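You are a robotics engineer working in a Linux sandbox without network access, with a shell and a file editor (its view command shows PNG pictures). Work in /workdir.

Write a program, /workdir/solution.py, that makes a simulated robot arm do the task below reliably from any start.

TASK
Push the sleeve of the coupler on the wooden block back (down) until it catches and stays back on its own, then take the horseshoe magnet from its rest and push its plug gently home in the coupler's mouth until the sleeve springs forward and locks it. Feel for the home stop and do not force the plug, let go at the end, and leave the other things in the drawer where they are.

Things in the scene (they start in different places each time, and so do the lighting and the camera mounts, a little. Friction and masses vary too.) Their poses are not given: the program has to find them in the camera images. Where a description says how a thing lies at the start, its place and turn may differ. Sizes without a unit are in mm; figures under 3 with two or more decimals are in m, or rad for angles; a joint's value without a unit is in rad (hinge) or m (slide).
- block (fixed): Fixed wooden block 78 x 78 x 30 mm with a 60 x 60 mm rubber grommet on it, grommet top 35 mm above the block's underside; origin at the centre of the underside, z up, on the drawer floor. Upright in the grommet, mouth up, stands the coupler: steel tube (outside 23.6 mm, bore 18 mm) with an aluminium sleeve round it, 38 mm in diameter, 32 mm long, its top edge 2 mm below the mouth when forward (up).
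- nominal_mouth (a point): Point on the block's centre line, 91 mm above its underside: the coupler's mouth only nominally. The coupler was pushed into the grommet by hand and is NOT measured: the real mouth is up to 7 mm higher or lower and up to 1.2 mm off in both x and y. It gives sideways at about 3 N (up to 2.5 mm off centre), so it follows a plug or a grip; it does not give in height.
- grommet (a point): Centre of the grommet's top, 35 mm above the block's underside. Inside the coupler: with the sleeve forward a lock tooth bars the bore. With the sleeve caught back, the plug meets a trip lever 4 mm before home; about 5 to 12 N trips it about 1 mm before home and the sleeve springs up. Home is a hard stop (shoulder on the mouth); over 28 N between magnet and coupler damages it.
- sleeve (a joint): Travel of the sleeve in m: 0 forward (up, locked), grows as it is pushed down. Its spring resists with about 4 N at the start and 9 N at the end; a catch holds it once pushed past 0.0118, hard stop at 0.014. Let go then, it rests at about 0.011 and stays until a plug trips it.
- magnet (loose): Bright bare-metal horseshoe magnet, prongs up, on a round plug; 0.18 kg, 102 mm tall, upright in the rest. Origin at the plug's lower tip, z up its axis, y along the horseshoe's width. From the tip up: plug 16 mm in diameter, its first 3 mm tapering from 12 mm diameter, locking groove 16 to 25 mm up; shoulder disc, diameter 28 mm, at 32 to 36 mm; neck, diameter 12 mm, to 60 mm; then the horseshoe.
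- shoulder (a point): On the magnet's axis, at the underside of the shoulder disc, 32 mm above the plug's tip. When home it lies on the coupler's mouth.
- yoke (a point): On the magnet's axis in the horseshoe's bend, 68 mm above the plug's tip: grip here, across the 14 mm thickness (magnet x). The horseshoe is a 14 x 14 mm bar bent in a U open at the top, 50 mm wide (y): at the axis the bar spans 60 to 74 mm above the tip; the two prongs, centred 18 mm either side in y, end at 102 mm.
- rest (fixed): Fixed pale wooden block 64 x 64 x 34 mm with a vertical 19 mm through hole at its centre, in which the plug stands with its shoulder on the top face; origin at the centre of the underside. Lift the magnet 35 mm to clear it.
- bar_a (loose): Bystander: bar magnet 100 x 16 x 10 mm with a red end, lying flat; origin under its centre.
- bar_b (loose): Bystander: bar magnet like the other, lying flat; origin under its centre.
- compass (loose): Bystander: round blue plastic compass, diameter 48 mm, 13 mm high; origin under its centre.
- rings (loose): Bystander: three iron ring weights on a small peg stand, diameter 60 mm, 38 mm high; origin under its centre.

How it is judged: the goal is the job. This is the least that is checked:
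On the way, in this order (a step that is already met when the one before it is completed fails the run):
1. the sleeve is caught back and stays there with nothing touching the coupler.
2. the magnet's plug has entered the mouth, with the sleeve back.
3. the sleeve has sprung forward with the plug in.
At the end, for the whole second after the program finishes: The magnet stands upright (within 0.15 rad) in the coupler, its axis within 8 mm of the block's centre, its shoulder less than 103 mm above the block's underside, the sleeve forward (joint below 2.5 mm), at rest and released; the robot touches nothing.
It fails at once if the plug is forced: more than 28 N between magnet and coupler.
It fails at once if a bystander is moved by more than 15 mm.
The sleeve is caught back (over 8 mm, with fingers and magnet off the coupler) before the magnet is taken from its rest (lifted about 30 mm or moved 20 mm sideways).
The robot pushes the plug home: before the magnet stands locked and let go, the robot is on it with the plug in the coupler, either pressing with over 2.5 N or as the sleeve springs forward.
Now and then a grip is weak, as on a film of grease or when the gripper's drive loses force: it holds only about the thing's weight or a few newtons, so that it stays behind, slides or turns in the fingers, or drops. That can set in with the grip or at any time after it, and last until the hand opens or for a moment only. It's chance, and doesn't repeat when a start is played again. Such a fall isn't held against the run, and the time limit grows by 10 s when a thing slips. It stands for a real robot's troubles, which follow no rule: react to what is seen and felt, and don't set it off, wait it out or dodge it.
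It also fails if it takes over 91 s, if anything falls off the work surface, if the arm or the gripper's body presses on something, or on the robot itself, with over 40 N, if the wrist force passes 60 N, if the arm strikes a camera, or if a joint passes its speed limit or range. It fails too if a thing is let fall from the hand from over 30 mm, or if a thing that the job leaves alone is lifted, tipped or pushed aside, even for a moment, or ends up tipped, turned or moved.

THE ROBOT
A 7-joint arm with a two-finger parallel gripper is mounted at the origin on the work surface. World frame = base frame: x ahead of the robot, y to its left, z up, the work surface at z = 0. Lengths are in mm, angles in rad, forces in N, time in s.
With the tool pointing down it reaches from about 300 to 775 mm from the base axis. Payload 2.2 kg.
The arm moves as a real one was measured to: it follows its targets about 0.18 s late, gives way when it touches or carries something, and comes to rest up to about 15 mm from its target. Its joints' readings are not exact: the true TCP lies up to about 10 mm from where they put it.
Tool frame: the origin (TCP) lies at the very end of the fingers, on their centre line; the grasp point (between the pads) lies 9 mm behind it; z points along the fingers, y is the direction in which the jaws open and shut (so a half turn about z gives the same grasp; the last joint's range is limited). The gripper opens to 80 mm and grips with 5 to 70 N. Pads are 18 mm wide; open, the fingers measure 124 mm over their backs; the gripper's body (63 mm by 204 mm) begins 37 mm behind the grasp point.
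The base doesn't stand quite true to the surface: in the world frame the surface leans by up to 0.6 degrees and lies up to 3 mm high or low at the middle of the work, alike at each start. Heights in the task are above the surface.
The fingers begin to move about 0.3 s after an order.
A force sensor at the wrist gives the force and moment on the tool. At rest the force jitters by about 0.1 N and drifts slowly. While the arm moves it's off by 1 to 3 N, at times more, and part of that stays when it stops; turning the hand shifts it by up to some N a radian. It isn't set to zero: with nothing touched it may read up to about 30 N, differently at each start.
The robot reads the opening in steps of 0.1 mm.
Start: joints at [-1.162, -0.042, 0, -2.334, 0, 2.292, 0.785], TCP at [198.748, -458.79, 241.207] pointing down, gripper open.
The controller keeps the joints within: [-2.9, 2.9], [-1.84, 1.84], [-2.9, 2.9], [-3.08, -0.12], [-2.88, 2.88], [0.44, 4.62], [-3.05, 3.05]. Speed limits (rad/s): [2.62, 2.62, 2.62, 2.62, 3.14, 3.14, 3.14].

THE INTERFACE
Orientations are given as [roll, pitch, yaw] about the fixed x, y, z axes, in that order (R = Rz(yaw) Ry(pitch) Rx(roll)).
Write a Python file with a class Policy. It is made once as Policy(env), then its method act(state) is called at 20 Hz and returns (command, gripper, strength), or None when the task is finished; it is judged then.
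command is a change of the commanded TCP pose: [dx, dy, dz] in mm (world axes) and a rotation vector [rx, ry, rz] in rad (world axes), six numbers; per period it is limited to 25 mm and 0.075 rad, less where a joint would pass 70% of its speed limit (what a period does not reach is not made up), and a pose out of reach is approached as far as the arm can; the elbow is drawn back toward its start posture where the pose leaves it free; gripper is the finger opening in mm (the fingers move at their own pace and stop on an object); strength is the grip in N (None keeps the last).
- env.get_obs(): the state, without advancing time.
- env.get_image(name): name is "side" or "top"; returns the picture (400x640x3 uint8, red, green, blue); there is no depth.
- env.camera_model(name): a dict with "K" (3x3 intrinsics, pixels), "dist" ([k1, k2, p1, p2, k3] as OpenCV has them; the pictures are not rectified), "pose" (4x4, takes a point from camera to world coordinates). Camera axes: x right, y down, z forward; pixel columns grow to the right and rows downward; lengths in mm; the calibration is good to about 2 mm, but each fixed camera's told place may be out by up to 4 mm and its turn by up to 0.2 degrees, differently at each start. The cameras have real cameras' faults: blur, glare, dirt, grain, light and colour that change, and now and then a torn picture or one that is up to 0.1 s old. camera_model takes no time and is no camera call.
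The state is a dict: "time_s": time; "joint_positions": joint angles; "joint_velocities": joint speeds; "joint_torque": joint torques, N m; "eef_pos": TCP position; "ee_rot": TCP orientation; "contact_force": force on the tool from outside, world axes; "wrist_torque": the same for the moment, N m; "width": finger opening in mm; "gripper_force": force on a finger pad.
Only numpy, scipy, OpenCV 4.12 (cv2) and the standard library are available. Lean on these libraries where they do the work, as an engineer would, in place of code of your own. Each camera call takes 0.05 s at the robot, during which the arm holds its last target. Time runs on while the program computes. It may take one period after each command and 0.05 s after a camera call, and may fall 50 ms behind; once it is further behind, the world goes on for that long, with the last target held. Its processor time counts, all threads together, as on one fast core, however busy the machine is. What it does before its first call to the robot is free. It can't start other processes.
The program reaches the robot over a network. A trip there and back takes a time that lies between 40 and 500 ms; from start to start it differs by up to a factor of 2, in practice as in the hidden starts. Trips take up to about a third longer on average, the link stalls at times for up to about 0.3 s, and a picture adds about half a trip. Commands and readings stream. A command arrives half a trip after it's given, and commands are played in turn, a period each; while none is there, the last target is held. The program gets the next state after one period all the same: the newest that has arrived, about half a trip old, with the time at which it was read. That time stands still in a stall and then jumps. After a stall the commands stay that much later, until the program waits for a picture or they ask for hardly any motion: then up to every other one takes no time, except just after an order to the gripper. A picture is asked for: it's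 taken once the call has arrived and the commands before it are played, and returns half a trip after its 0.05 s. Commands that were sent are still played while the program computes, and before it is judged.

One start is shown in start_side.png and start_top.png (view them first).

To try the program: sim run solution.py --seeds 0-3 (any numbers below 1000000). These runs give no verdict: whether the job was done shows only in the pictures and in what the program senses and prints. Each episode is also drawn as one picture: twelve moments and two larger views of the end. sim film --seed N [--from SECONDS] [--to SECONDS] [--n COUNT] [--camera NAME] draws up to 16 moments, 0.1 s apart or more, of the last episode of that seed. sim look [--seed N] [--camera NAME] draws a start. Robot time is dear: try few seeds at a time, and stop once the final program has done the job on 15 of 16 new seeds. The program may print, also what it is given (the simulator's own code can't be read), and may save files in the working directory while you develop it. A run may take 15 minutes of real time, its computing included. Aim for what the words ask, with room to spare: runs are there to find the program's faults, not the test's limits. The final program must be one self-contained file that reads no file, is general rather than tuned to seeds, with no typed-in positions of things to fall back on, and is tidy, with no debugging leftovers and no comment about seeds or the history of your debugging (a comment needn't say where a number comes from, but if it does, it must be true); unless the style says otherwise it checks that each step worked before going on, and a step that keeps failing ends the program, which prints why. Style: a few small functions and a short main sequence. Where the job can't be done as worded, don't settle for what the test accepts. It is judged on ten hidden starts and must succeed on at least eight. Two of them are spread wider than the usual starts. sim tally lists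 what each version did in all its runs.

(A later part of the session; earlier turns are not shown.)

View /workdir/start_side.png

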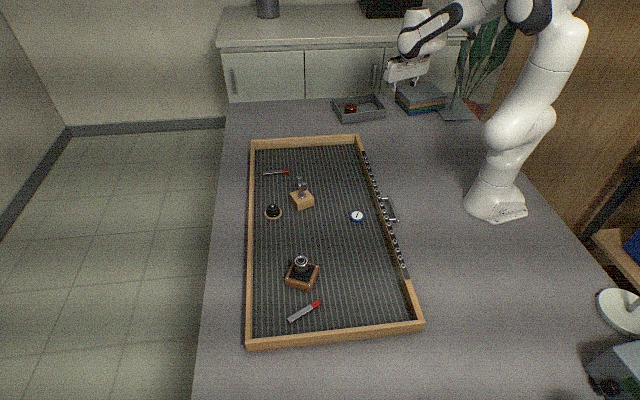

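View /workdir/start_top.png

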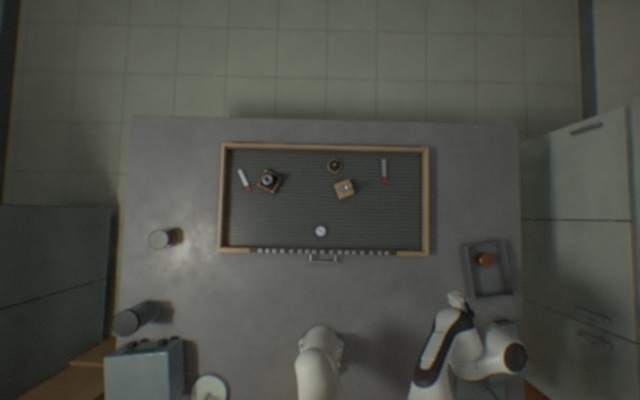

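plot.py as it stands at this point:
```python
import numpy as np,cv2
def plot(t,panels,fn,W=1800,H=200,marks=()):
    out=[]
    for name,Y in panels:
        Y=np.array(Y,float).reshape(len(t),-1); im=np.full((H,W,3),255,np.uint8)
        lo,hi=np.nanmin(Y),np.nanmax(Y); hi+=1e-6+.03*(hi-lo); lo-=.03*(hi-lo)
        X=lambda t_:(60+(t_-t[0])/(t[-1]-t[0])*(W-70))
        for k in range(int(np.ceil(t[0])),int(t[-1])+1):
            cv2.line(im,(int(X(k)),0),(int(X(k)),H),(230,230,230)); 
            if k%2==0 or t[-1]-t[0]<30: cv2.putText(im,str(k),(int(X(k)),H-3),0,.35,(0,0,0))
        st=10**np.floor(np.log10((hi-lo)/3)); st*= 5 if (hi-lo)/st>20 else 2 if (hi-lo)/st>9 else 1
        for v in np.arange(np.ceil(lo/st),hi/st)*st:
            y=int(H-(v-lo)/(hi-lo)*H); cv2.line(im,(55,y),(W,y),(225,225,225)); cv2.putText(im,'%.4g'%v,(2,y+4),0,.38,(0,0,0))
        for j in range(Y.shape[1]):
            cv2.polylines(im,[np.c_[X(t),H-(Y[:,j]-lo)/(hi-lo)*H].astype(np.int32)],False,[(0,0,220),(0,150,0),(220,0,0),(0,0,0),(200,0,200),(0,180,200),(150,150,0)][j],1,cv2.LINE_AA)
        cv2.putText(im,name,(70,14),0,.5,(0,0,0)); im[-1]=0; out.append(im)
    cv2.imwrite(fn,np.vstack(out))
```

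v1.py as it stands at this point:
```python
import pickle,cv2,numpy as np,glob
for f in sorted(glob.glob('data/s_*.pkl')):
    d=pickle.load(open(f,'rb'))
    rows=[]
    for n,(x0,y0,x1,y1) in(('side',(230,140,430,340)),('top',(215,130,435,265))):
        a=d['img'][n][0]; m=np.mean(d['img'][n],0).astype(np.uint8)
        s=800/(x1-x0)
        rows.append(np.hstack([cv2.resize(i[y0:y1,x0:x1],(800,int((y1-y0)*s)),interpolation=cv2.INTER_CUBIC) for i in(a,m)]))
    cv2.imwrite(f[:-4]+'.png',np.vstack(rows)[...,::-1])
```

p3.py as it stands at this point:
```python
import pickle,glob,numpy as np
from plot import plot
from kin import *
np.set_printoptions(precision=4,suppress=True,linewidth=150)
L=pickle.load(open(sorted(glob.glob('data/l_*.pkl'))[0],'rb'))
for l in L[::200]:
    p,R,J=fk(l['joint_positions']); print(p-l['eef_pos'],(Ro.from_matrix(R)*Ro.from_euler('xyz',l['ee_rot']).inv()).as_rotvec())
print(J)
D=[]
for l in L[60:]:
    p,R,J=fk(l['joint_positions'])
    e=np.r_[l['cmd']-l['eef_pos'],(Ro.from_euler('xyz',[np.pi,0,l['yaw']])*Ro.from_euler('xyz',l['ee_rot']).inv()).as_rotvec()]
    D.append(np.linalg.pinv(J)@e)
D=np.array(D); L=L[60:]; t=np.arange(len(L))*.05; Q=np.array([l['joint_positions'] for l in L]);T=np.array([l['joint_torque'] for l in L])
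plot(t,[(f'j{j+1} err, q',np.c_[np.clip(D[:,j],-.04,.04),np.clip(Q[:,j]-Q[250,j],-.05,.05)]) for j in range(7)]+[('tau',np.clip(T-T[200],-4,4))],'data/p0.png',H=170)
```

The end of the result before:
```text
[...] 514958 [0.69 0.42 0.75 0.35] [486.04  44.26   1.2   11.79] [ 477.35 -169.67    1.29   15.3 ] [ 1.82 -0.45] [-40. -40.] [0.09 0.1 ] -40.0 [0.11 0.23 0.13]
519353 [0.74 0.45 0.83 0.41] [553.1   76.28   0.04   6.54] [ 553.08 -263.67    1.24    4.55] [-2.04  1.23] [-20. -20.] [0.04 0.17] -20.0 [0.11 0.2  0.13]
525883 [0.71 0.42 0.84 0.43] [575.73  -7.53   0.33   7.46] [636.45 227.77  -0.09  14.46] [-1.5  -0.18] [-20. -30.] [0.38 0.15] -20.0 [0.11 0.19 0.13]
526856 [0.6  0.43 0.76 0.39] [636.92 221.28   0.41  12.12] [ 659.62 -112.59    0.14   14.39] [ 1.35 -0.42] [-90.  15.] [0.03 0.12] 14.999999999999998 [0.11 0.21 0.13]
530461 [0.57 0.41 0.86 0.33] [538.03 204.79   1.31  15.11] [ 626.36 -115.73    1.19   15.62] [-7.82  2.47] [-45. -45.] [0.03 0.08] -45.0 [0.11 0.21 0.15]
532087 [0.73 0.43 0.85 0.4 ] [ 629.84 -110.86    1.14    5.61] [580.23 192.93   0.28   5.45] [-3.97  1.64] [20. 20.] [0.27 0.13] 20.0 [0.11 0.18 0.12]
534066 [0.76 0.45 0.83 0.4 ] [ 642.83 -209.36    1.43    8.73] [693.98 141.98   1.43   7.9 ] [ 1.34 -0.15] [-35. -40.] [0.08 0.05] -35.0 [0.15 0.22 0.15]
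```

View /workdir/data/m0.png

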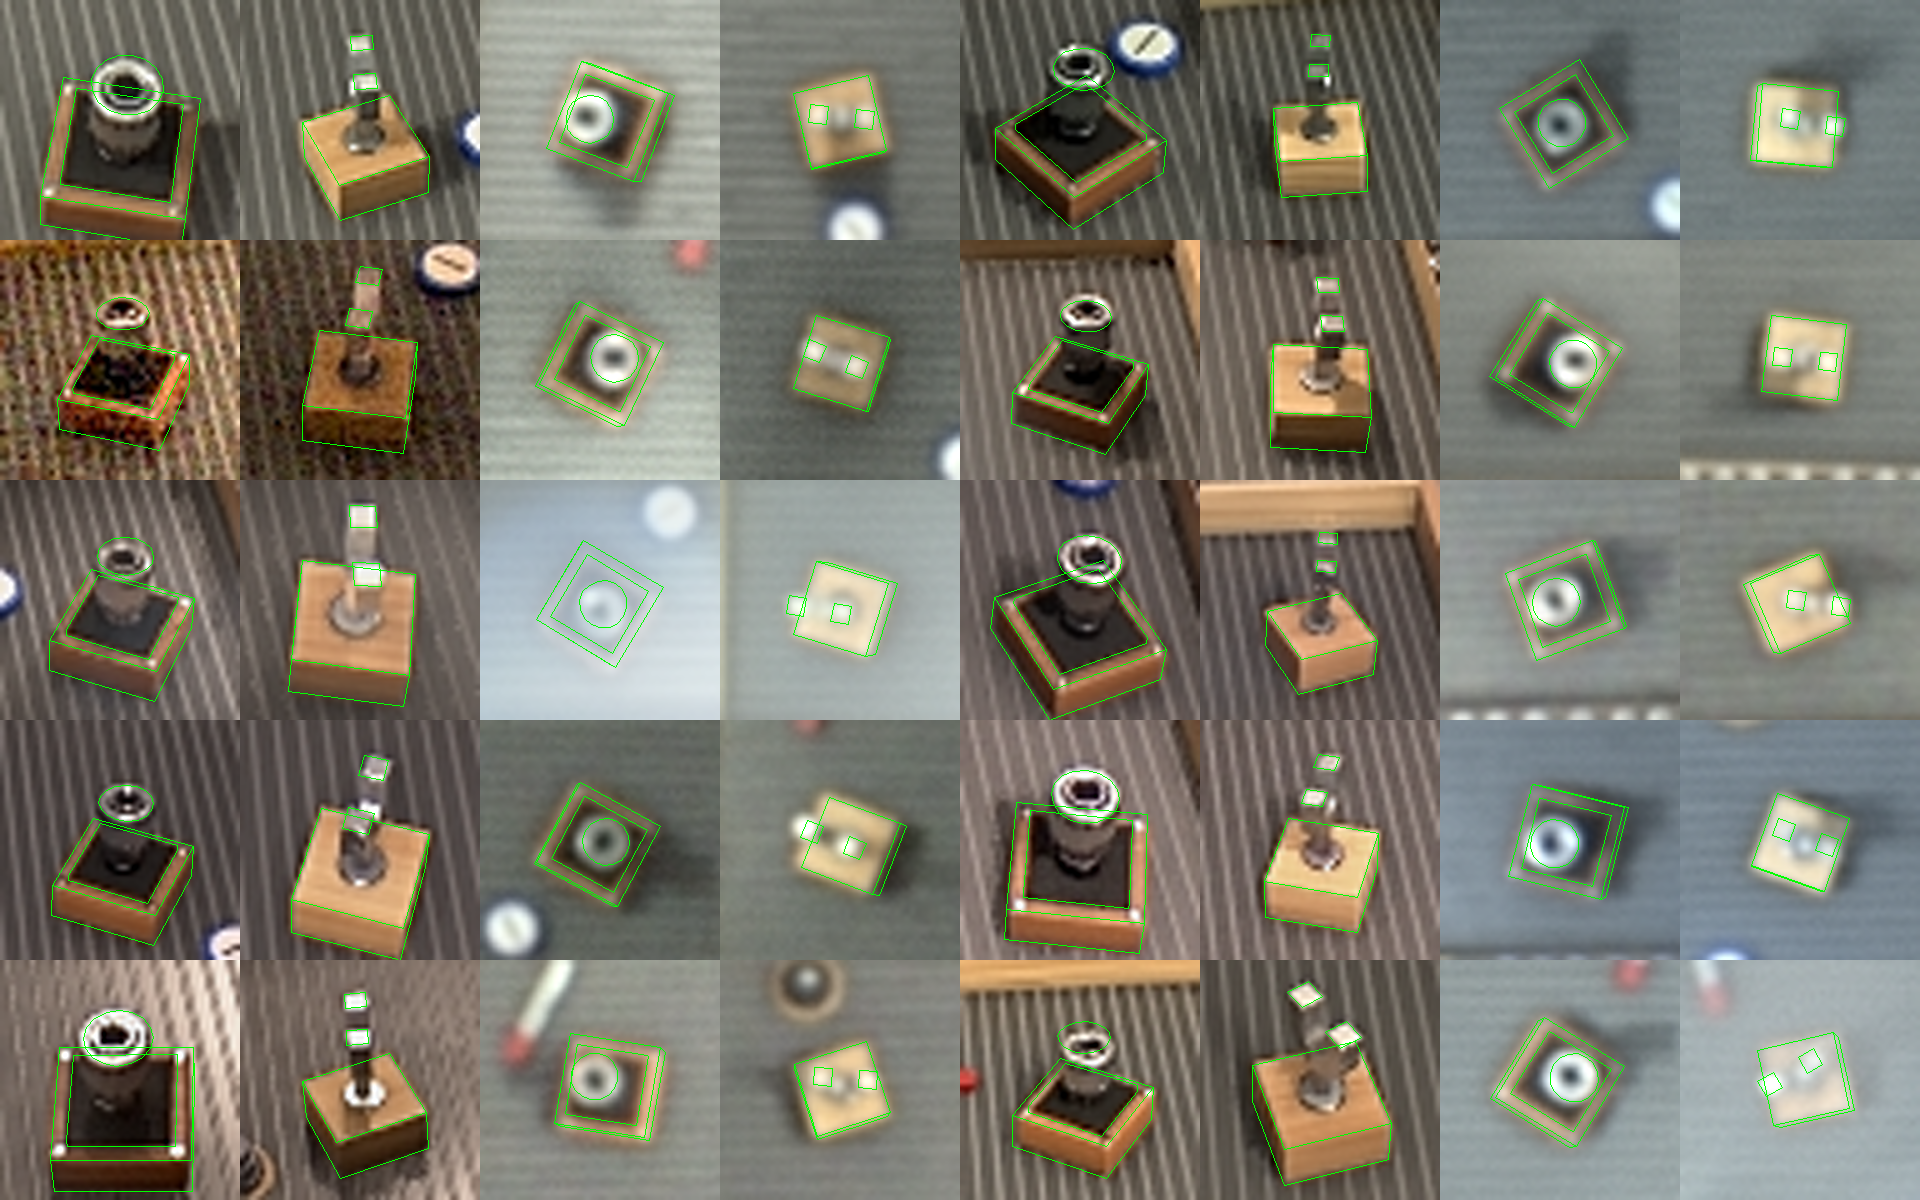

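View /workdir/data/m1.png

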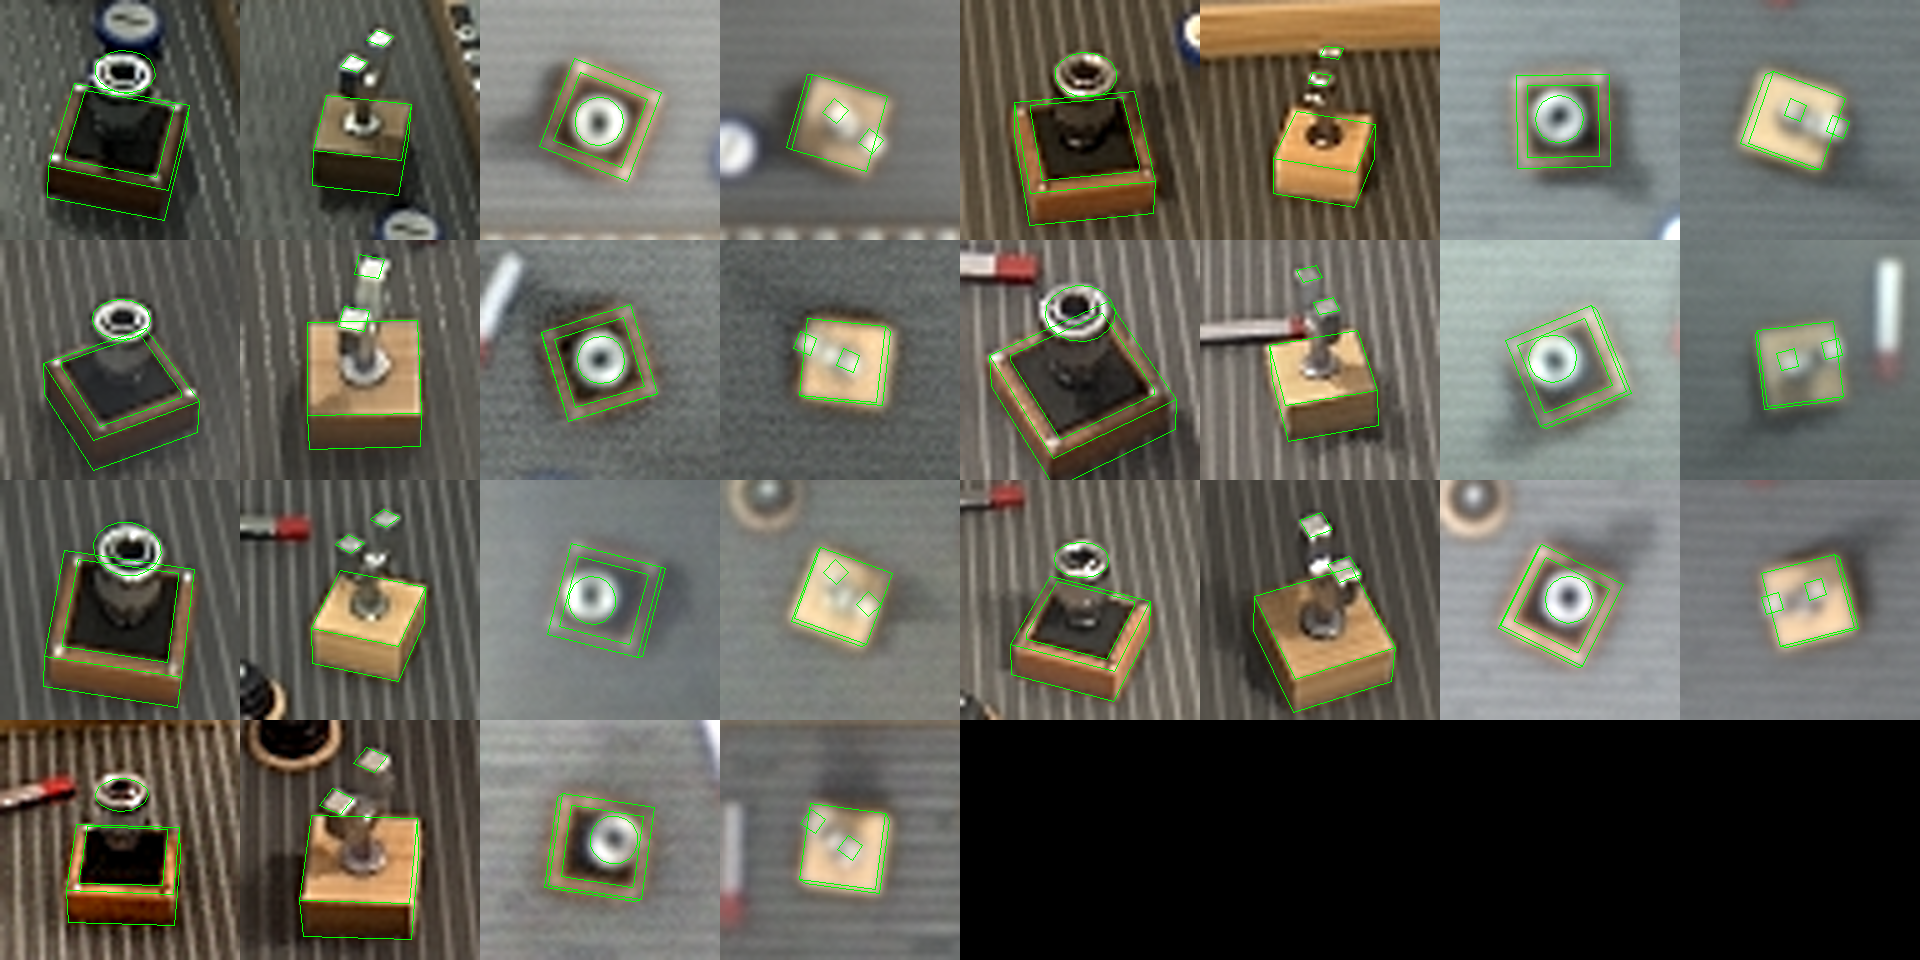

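```bash
cd /workdir; cat > part_vision.py <<'E'
"""Cock the coupler's sleeve, then plug the horseshoe magnet into it.

The cameras give the places to within about a centimetre; the rest is found by touch.
Lengths are in mm, forces in N, angles in rad. Steps are generators that yield once a period.
"""
from collections import deque

import cv2
import numpy as np
from scipy.optimize import least_squares
from scipy.spatial.transform import Rotation

DT = 0.05
UP = np.array([0.0, 0.0, 1.0])
FLOOR = 8.0  # height of the drawer's floor, triangulated; contact heights are felt


class Failed(Exception):
    """A step did not work."""


# ---------------------------------------------------------------- vision

def box(side, z0, z1, y=0.0):
    return np.array([(i * side / 2, y + j * side / 2, z) for i in (-1, 1) for j in (-1, 1) for z in (z0, z1)])


def cylinder(diameter, z0, z1):
    turn = np.linspace(0, 2 * np.pi, 16, endpoint=False)
    return np.array([(diameter / 2 * np.cos(a), diameter / 2 * np.sin(a), z) for a in turn for z in (z0, z1)])


def bend(a0, a1):
    return np.array([(x, r * np.cos(a), 87 - r * np.sin(a)) for x in (-7, 7) for r in (11, 25) for a in (a0, a1)])


# A model is a list of (patch, convex solid), painted in order. Patch 0 is the background.
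PATCHES = 7
BLOCK = [(1, box(78, 0, 30)), (2, box(78, 30, 30)), (3, box(60, 30, 35)), (4, cylinder(24, 35, 57)),
         (4, cylinder(38, 57, 89)), (5, cylinder(38, 89, 89)), (6, cylinder(18, 91, 91))]
REST = [(1, box(64, 0, 34)), (2, box(64, 34, 34)), (3, cylinder(28, 34, 38)), (4, cylinder(12, 38, 62))]
HORSESHOE = ([(4, bend(a, a + np.pi / 6)) for a in np.arange(6) * np.pi / 6]
             + [(patch, box(14, z0, 104, y)) for patch, z0 in ((4, 87), (5, 104)) for y in (-18, 18)])
# Rough brightness and warmth of colour of each patch, against the background.
BLOCK_TONES = [(0, 0), (-0.3, 0.9), (0.2, 0.8), (-0.7, 0), (-0.3, 0), (0.6, 0), (-0.5, 0)]
REST_TONES = [(0, 0), (0.3, 0.8), (0.7, 0.7), (0.2, 0), (0.2, 0.2), (0, 0), (0, 0)]


def place(model, x, y, yaw):
    turn = Rotation.from_rotvec(yaw * UP).as_matrix()
    return [(patch, solid @ turn.T + (x, y, FLOOR)) for patch, solid in model]


class View:
    """One camera's picture, as log brightness and warmth of colour, and models drawn into it."""

    def __init__(self, env, name, blur, weights):
        self.camera, self.blur, self.weights = env.camera_model(name), blur, weights
        log = np.log(cv2.GaussianBlur(np.float32(env.get_image(name)), (0, 0), 0.6) + 10)
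        self.tones = np.dstack([log.mean(2), 2.5 * (log[..., 0] - log[..., 2])])

    def project(self, points):
        pose = self.camera["pose"]
        local = (points.reshape(-1, 3) - pose[:3, 3]) @ pose[:3, :3]
        pixels, _ = cv2.projectPoints(local, np.zeros(3), np.zeros(3), self.camera["K"], self.camera["dist"])
        return np.float32(pixels).reshape(points.shape[:-1] + (2,))

    def paint(self, solids, corner, size, fine=4):
        """The share of each pixel of a square window that each patch covers."""
        canvas = np.zeros((size * fine, size * fine), np.uint8)
        pixels = (self.project(np.vstack([s for _, s in solids])) - corner + 0.5) * fine - 0.5
        outlines = np.split(np.int32(pixels * 16), np.cumsum([len(s) for _, s in solids]))
        for (patch, _), outline in zip(solids, outlines):
            cv2.fillConvexPoly(canvas, cv2.convexHull(outline), patch, cv2.LINE_8, 4)
        cover = [cv2.resize(np.float32(canvas == p), (size, size), interpolation=cv2.INTER_AREA)
                 for p in range(PATCHES)]
        return cv2.GaussianBlur(np.dstack(cover), (0, 0), self.blur)

    def misfit(self, solids, near, size=52):
        """What is left of the window round a place once each patch has its best colour."""
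        centre = self.project(np.r_[near[:2], FLOOR + 45]).round()
        cover = self.paint(solids, centre - size // 2, size).reshape(size * size, PATCHES)
        window = cv2.getRectSubPix
        seen = np.stack([window(self.tones[..., c], (size, size), tuple(centre - 0.5)).ravel() for c in (0, 1)], 1)
        shading = np.mgrid[:size, :size].reshape(2, -1).T / size - 0.5
        basis = np.c_[cover, shading * cover[:, :1]]
        colours = np.linalg.solve(basis.T @ basis + 1e-3 * np.eye(PATCHES + 2), basis.T @ seen)
        return (seen - basis @ colours).ravel()

    def fit(self, model, guess):
        """Refine a pose (x, y, yaw) of a square-based model."""
        steps = np.diag([1.0, 1.0, 0.04])

        def residual(pose):
            return self.misfit(place(model, *pose), guess)

        def slopes(pose):
            return np.array([(residual(pose + d) - residual(pose - d)) / (2 * d.sum()) for d in steps]).T

        return least_squares(residual, guess, slopes, x_scale=np.diag(steps), max_nfev=7).x


def detect(views, model, tones, half=15):
    """Best match (x, y, yaw) of a model within the arm's reach, on maps of the plane of its top face."""
    grid = np.stack(np.meshgrid(np.arange(300, 850, 4.0), np.arange(-480, 480, 4.0), FLOOR + 32, indexing="ij"), -1)
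    grid = grid[:, :, 0]
    i, j = grid.shape[0] // 2, grid.shape[1] // 2
    yaws = np.arange(6) * np.pi / 12
    score = 0
    for view in views:
        pixels = view.project(grid)
        flat = cv2.remap(view.tones, pixels, None, cv2.INTER_LINEAR)
        corner = pixels[i, j].round() - 32
        window = pixels[i - half:i + half + 1, j - half:j + half + 1] - corner
        drawn = [view.paint(place(model, *grid[i, j, :2], yaw), corner, 64) @ np.float32(tones) for yaw in yaws]
        templates = [cv2.remap(picture, window, None, cv2.INTER_LINEAR) for picture in drawn]
        for c, weight in enumerate(view.weights):
            score += weight * np.array([cv2.matchTemplate(flat[..., c], t[..., c], cv2.TM_CCOEFF_NORMED)
                                        for t in templates])
    k, i, j = np.unravel_index(score.argmax(), score.shape)
    if score.max() < 0.45:
        raise Failed("the block or the rest is not to be seen")
    return np.r_[grid[i + half, j + half, :2], yaws[k]]


def locate(views, model, tones):
    """A model's pose as each camera has it."""
    guess = detect(views, model, tones)
    poses = np.array([view.fit(model, guess) for view in views])
    if np.linalg.norm(poses[0, :2] - poses[1, :2]) > 20:
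        raise Failed("the two cameras disagree")
    return poses


def horseshoe_yaw(views, rests):
    yaws = np.arange(36) * np.pi / 36
    cost = [sum(np.log(np.sum(view.misfit(place(REST, *rest) + place(HORSESHOE, *rest[:2], yaw), rest) ** 2))
                for view, rest in zip(views, rests)) for yaw in yaws]
    return yaws[np.argmin(cost)]


def look(env):
    """The coupler's nominal mouth, the top of the magnet's prongs, and the magnet's yaw."""
    views = [View(env, "side", 0.8, (0.1, 0.4)), View(env, "top", 1.3, (0.25, 0.25))]
    blocks, rests = locate(views, BLOCK, BLOCK_TONES), locate(views, REST, REST_TONES)
    return (np.r_[blocks.mean(0)[:2], FLOOR + 91], np.r_[rests.mean(0)[:2], FLOOR + 104],
            horseshoe_yaw(views, rests))

E
cat > v4.py <<'E'
import pickle,glob,time,sys
from part_vision import *
cv2.setNumThreads(1)
np.set_printoptions(precision=1,suppress=True,linewidth=170)
class Env:
    def camera_model(s,n): return d['cam'][n]
    def get_image(s,n): return d['img'][n][min(s.k,len(d['img'][n])-1)]
for f in sorted(glob.glob('data/s_*.pkl')):
    d=pickle.load(open(f,'rb')); e=Env(); o=[]
    for e.k in (0,1):
        t=time.time(); a,b,c=look(e); o+=[a[:2],b[:2],round(np.degrees(c))]
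    print(f[7:-4],*o,round(time.time()-t,2))
E
OMP_NUM_THREADS=1 OPENBLAS_NUM_THREADS=1 python3 v4.py
cat > part_arm.py <<'E'

# ---------------------------------------------------------------- arm

# Per joint: offset along x, offset along z, twist about x in quarter turns (modified DH).
LINKS = [(0, 333, 0), (0, 0, -1), (0, 316, 1), (82.5, 0, 1), (-82.5, 384, -1), (0, 0, 1), (88, 107, 1)]
TOOL = 112.2
# The arm's springs (SI units) and joint friction (N m), from its joint torques in slow test moves.
FLANGE_SPRING = np.diag([400, 400, 400, 15, 15, 15])
JOINT_SPRING = np.diag([40, 30, 50, 25, 35, 25, 10])
FRICTION = np.array([0.95, 1.1, 0.7, 1.2, 1.0, 0.44, 0.5])
METRES = np.array([1e-3, 1e-3, 1e-3, 1, 1, 1])
LAG = 16  # periods from a command to the reading that shows it, about


def jacobians(joints):
    """Jacobians of the TCP and of the flange, in SI units."""
    turn, point, axes, points = np.eye(3), np.zeros(3), [], []
    for (a, d, twist), angle in zip(LINKS, joints):
        point = point + a * turn[:, 0]
        turn = turn @ Rotation.from_euler("XZ", [twist * np.pi / 2, angle]).as_matrix()
        point = point + d * turn[:, 2]
        axes.append(turn[:, 2])
        points.append(point)
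    axes, points = np.array(axes), np.array(points)
    return [np.vstack([np.cross(axes, tip - points).T / 1000, axes.T]) for tip in (point + TOOL * axes[-1], point)]


def pointing_down(yaw):
    return Rotation.from_euler("xyz", [np.pi, 0, yaw])


def jaw_axis(yaw):
    return np.array([np.sin(yaw), -np.cos(yaw), 0])


def bearing(point):
    return np.arctan2(point[1], point[0])


class Arm:
    """Holds the downward hand at a goal in spite of joint friction, and adds a wanted push."""

    def __init__(self, state):
        self.states = deque([state], maxlen=LAG)
        self.goal, self.yaw = state["eef_pos"].copy(), state["ee_rot"][2]
        self.goals = deque([self.goal], maxlen=LAG)
        self.sent = self.goal, pointing_down(self.yaw)
        self.opening, self.strength = 80.0, 40.0
        self.push = np.zeros(3)
        self.limp = False
        self.slide, self.trim, self.zero = np.zeros(7), np.zeros(3), np.zeros(3)

    def mean(self, key, count=3):
        return np.mean([state[key] for state in list(self.states)[-count:]], axis=0)

    @property
    def position(self):
        return self.states[-1]["eef_pos"]

    @property
    def width(self):
        return self.states[-1]["width"]

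    @property
    def force(self):
        return self.mean("contact_force") - self.zero

    def tare(self):
        self.zero = self.mean("contact_force", 5)

    def still(self, key, tolerance, span=0.25):
        """Whether a reading has stayed put for the last span of seconds."""
        now = self.states[-1]["time_s"]
        times = np.array([state["time_s"] for state in self.states])
        start = max(np.searchsorted(times, now - span, "right") - 1, 0)
        return np.ptp([state[key] for state in self.states][start:], axis=0).max() < tolerance

    def command(self):
        state = self.states[-1]
        tcp, flange = jacobians(state["joint_positions"])
        inverse = np.linalg.pinv(tcp)
        turn = pointing_down(self.yaw)
        error = np.r_[self.goal - self.position, (turn * Rotation.from_euler("xyz", state["ee_rot"]).inv()).as_rotvec()]
        # Each joint is helped over its friction toward where it has to go; the elbow also drifts by itself.
        drift = (np.eye(7) - inverse @ tcp) @ self.mean("joint_velocities")
        ahead = inverse @ (error * METRES) + drift * LAG * DT
        self.slide += 0.5 * ((0 if self.limp else np.clip(ahead / 0.001, -1, 1)) - self.slide)
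        self.goals.append(self.goal)
        if not self.limp:
            steady = np.ptp(self.goals, axis=0) < 1
            self.trim = np.clip(self.trim + steady * np.clip(error[:3], -3, 3) * 0.6 * DT, -5, 5)
        torque = 0.85 * FRICTION * self.slide + tcp[:3].T @ self.push
        lead = tcp @ np.linalg.solve(flange.T @ FLANGE_SPRING @ flange + JOINT_SPRING, torque) / METRES
        shift = self.goal + self.trim + lead[:3] - self.sent[0]
        swing = (Rotation.from_rotvec(lead[3:]) * turn * self.sent[1].inv()).as_rotvec()
        shift *= min(1, 24 / (np.linalg.norm(shift) + 1e-9))
        swing *= min(1, 0.072 / (np.linalg.norm(swing) + 1e-9))
        self.sent = self.sent[0] + shift, Rotation.from_rotvec(swing) * self.sent[1]
        return np.r_[shift, swing], self.opening, self.strength


def wait(seconds, until=lambda: False):
    for _ in range(round(seconds / DT)):
        if until():
            return True
        yield
    return until()


def move(arm, goal, yaw=None, speed=250.0):
    """Carry the goal smoothly to a new pose, on an arc about the base."""
    def polar(point, angle):
        return np.array([np.hypot(*point[:2]), bearing(point), point[2], angle])

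    start, end = polar(arm.goal, arm.yaw), polar(goal, arm.yaw if yaw is None else yaw)
    seconds = max(np.linalg.norm(goal - arm.goal) / speed + 0.25, abs(end[3] - start[3]) / 1.0)
    for u in np.linspace(0, 1, round(seconds / DT) + 1)[1:]:
        ease = u - 0.6 * np.sin(2 * np.pi * u) / (2 * np.pi)
        radius, angle, height, arm.yaw = start + (end - start) * ease
        arm.goal = np.array([radius * np.cos(angle), radius * np.sin(angle), height])
        yield


def settle(arm, tolerance, seconds=2.5):
    def there():
        return (np.abs(arm.goal - arm.position) < (tolerance, tolerance, 3)).all() and arm.still("eef_pos", 1.0)
    return (yield from wait(seconds, there))

E
cat > dbg.py <<'E'

import pickle as _pk
_Base=Policy
class _Env:
    def __init__(s,e): s.e=e; s.d={'cam':{n:e.camera_model(n) for n in('side','top')},'img':{'side':[],'top':[]}}
    def __getattr__(s,k): return getattr(s.e,k)
    def get_image(s,n):
        i=s.e.get_image(n); s.d['img'][n].append(i); return i
class Policy(_Base):
    def __init__(s,env):
        s._e=_Env(env); super().__init__(s._e); s._log=[]; s._last=None
        s._k=int(abs(s._e.d['cam']['top']['pose'][0,3])*1000); print('id',s._k)
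        np.set_printoptions(precision=1,suppress=True)
    def act(s,st):
        r=super().act(st); a=s.arm
        g=s.steps; names=[]
        while g is not None and g.gi_frame is not None:
            names.append(g.gi_code.co_name); g=g.gi_yieldfrom
        s._log.append(dict(st,goal=a.goal.copy(),yaw=a.yaw,sent=a.sent[0].copy(),w=a.opening,push=a.push.copy(),zero=a.zero.copy(),trim=a.trim.copy(),limp=a.limp,step='/'.join(names[1:])))
        if r is None or (st['time_s']>85 and len(s._log)%40==0):
            _pk.dump(s._log,open(f'/workdir/data/l_{s._k}.pkl','wb'))
        if r is None: _pk.dump(s._e.d,open(f'/workdir/data/s_{s._k}.pkl','wb'))
        return r
E
cat > part_pol.py <<'E'

class Policy:
    def __init__(self, env):
        self.env, self.arm, self.steps = env, None, None

    def act(self, state):
        if self.arm is None:
            self.arm = Arm(state)
            self.steps = job(self.env, self.arm)
        self.arm.states.append(state)
        try:
            next(self.steps)
        except StopIteration:
            return None
        return self.arm.command()
E
cat > exp1.py <<'E'
def job(env, arm):
    mouth, prongs, myaw = look(env)
    print(mouth, prongs, myaw)
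    th=bearing(mouth)
    yield from move(arm, mouth+45*UP, th+np.pi/2, 300)
    yield from settle(arm,3)
    yield from move(arm, mouth-20*UP, speed=70)
    for yaw in (th+np.pi/2, th):
        yield from move(arm, arm.goal, yaw)
        yield from settle(arm,1); arm.tare()
        arm.limp=True; arm.opening=0
        yield from wait(2.2)
        print('grip',arm.position,arm.goal,arm.width,arm.force)
        j=jaw_axis(yaw); arm.goal=arm.goal+j*((arm.position-arm.goal)@j)
        yield from wait(1)
        for k in range(100):
            arm.push=j*11*np.sin(k/100*2*np.pi); yield
        arm.push=np.zeros(3); yield from wait(1.2)
        print('swept',arm.position,arm.force)
        arm.goal=arm.goal+j*((arm.position-arm.goal)@j)
        arm.opening=70; yield from wait(1.0); arm.limp=False
    yield from move(arm,np.r_[arm.goal[:2],mouth[2]+18],speed=80)
    arm.opening=29
    yield from wait(1); yield from settle(arm,1); arm.tare()
    while arm.force[2]<2 and arm.goal[2]>60:
        arm.goal=arm.goal-UP*15*DT; yield
    print('touch',arm.position)
    arm.limp=True
    for k in range(70):
        arm.goal=np.r_[arm.goal[:2],arm.position[2]]; arm.push=-UP*min(19,8+k*.4); yield
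    print('down',arm.position,arm.force)
    for k in range(20):
        arm.push=arm.push*(19-k)/(20-k); yield
    arm.limp=False
    yield from move(arm,arm.goal+25*UP,speed=15)
    arm.opening=80
    yield from move(arm,arm.goal+45*UP,speed=80)
    yield from move(arm,prongs+40*UP,(myaw+np.pi/2)%np.pi-np.pi/2)
    yield from settle(arm,2)
    yield from move(arm,prongs-20*UP,speed=70)
    yield from settle(arm,1); arm.tare()
    arm.limp=True; arm.opening=0
    yield from wait(2.2)
    print('grip',arm.position,arm.goal,arm.width,arm.force)
    j=jaw_axis(arm.yaw); arm.goal=arm.goal+j*((arm.position-arm.goal)@j)
    for k in range(100):
        arm.push=j*8*np.sin(k/100*2*np.pi); yield
    arm.push=np.zeros(3); yield from wait(1.2)
    arm.goal=arm.goal+j*((arm.position-arm.goal)@j)
    arm.opening=80; yield from wait(1.0); arm.limp=False
    yield from move(arm,arm.goal,arm.yaw+np.pi/2)
    yield from settle(arm,1); arm.tare()
    while arm.force[2]<2 and arm.goal[2]>40:
        arm.goal=arm.goal-UP*15*DT; yield
    print('palm',arm.position)
    arm.goal=np.r_[arm.goal[:2],arm.position[2]+3]
    yield from wait(1); arm.limp=True; arm.opening=0
    yield from wait(2.2); print('grip',arm.position,arm.goal,arm.width,arm.force)
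    j=jaw_axis(arm.yaw); arm.goal=arm.goal+j*((arm.position-arm.goal)@j)
    arm.limp=False; arm.push=UP*1.8
    yield from move(arm,arm.goal+15*UP,speed=40); yield from wait(2)
E
cat > pl.py <<'E'
import pickle,sys,numpy as np
from plot import plot
from scipy.spatial.transform import Rotation as Ro
L=pickle.load(open(f'data/l_{sys.argv[1]}.pkl','rb'))
T=np.arange(len(L))*.05; T+=L[-1]['time_s']-T[-1]
a,b=map(float,sys.argv[2:4]) if len(sys.argv)>3 else (0,200)
m=(T>=a)&(T<=b); L=[l for l,k in zip(L,m) if k]; t=T[m]; g=lambda k:np.array([l[k] for l in L])
last=None
for x,l in zip(t,L):
    s='/'.join(l['step'].split('/')[:2])
    if s!=last: print(f'{x:.1f} {s}',end='; '); last=s
P,G=g('eef_pos'),g('goal'); ref=np.median(G,0)
rot=(Ro.from_euler('xyz',g('ee_rot'))*Ro.from_euler('xyz',np.c_[0*t+np.pi,0*t,g('yaw')]).inv()).as_rotvec()
c=lambda x,k=12:np.clip(x,-k,k)
plot(t,[('x',c(np.c_[G[:,0],P[:,0]]-ref[0])),('y',c(np.c_[G[:,1],P[:,1]]-ref[1])),('z',np.clip(np.c_[G[:,2],P[:,2]],0,200)),('rot',c(rot,.04)),('F',c(g('contact_force')-g('zero'),30)),('push/trim',np.c_[g('push'),g('trim')]),('T',g('wrist_torque')-np.median(g('wrist_torque'),0)),('w',np.c_[g('w'),g('width'),g('gripper_force')])],sys.argv[4] if len(sys.argv)>4 else 'data/p0.png',H=175)
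E
cat part_vision.py part_arm.py exp1.py part_pol.py dbg.py > t.py; sim run t.py --seeds 0
```

```text
495208 [525.  286.1] [562.2 -19.6] 0 [525.  286.1] [561.9 -19.7] 0 0.5
495541 [511.6  41.2] [ 532.8 -200.9] 170 [511.6  41.4] [ 532.9 -201. ] 170 0.49
497671 [ 586.1 -219.4] [548.7  71.3] 160 [ 586.1 -219.4] [548.7  71.3] 160 0.49
501700 [ 491.6 -222.3] [479.2   1.5] 170 [ 491.4 -223.1] [479.3   1.4] 170 0.46
503408 [495.4 -59.4] [496.9 308. ] 170 [495.9 -59.7] [496.7 307.8] 170 0.52
504479 [484.8 145.9] [ 500.6 -243.3] 165 [484.8 146.3] [ 500.7 -243.4] 170 0.56
505036 [545.  -93.4] [581.5 271.9] 160 [544.8 -93.8] [581.5 272.1] 160 0.5
506311 [483.7 211. ] [566.3 -41.1] 160 [483.7 211.1] [566.7 -41.9] 160 0.57
506354 [653.7 200.6] [648.1 -56.9] 175 [654.  200.5] [648.4 -56.7] 175 0.62
511553 [ 577.8 -226.5] [597.6 170.1] 30 [ 577.9 -226.6] [597.5 170.1] 30 0.45
514958 [485.8  42.3] [ 475.8 -174.1] 140 [485.8  42.3] [ 475.8 -174. ] 140 0.52
519353 [552.9  76.5] [ 552.5 -260.5] 160 [553.   76.6] [ 552.4 -260.8] 160 0.55
525883 [576.1  -7.2] [637.  226.7] 160 [576.3  -7.3] [637.1 226.7] 155 0.56
526856 [637.1 219. ] [ 659.6 -115.9] 15 [636.9 219.3] [ 659.5 -116.3] 15 0.67
530461 [538.3 202.8] [ 627.1 -121. ] 135 [538.3 202.9] [ 627.2 -120.4] 135 0.63
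532087 [ 630.1 -109.8] [581.2 193.4] 20 [ 630.3 -109.8] [581.  193.6] 20 0.64
534066 [ 642.8 -210.2] [694.1 142. ] 140 [ 643.1 -210.3] [693.7 141.7] 145 0.53
seed 0: ran (66.3 s, 0.17 s of it while the program computed)
  peaks (forces smoothed over 0.04 s; joint_speed as a share of its limit): {'wrist_N': 17.37, 'joint_speed': 0.42}
  printed:
    id 511553
    [ 577.8 -226.5   99. ] [597.6 170.1 112. ] 0.5235987755982988
    grip [ 579.3 -228.    79.2] [ 577.8 -226.5   79. ] 37.699999999999996 [ 0.  -0.3  2. ]
    swept [ 579.1 -228.4   79.4] [ 0.3  0.7 -2.1]
    grip [ 578.1 -230.3   78.5] [ 579.5 -227.2   79. ] 37.845000000000006 [1.6 1.5 1.5]
    swept [ 578.5 -230.5   78.2] [0.9 2.9 1.8]
    touch [ 577.9 -230.5   97.2]
    down [ 575.8 -229.8   82.5] [-0.2 -0.2 17.4]
    grip [598.5 167.4  89.7] [597.6 170.1  92. ] 49.88 [ 0.3 -0.4  1.2]
    palm [599.2 168.3  69.7]
    grip [600.  166.6  71.2] [599.  167.5  72.7] 13.775 [ 1.8 -0.5  1.1]
seed 0 drawn, picture: /workdir/pics/film_18_0.png
1 run
```

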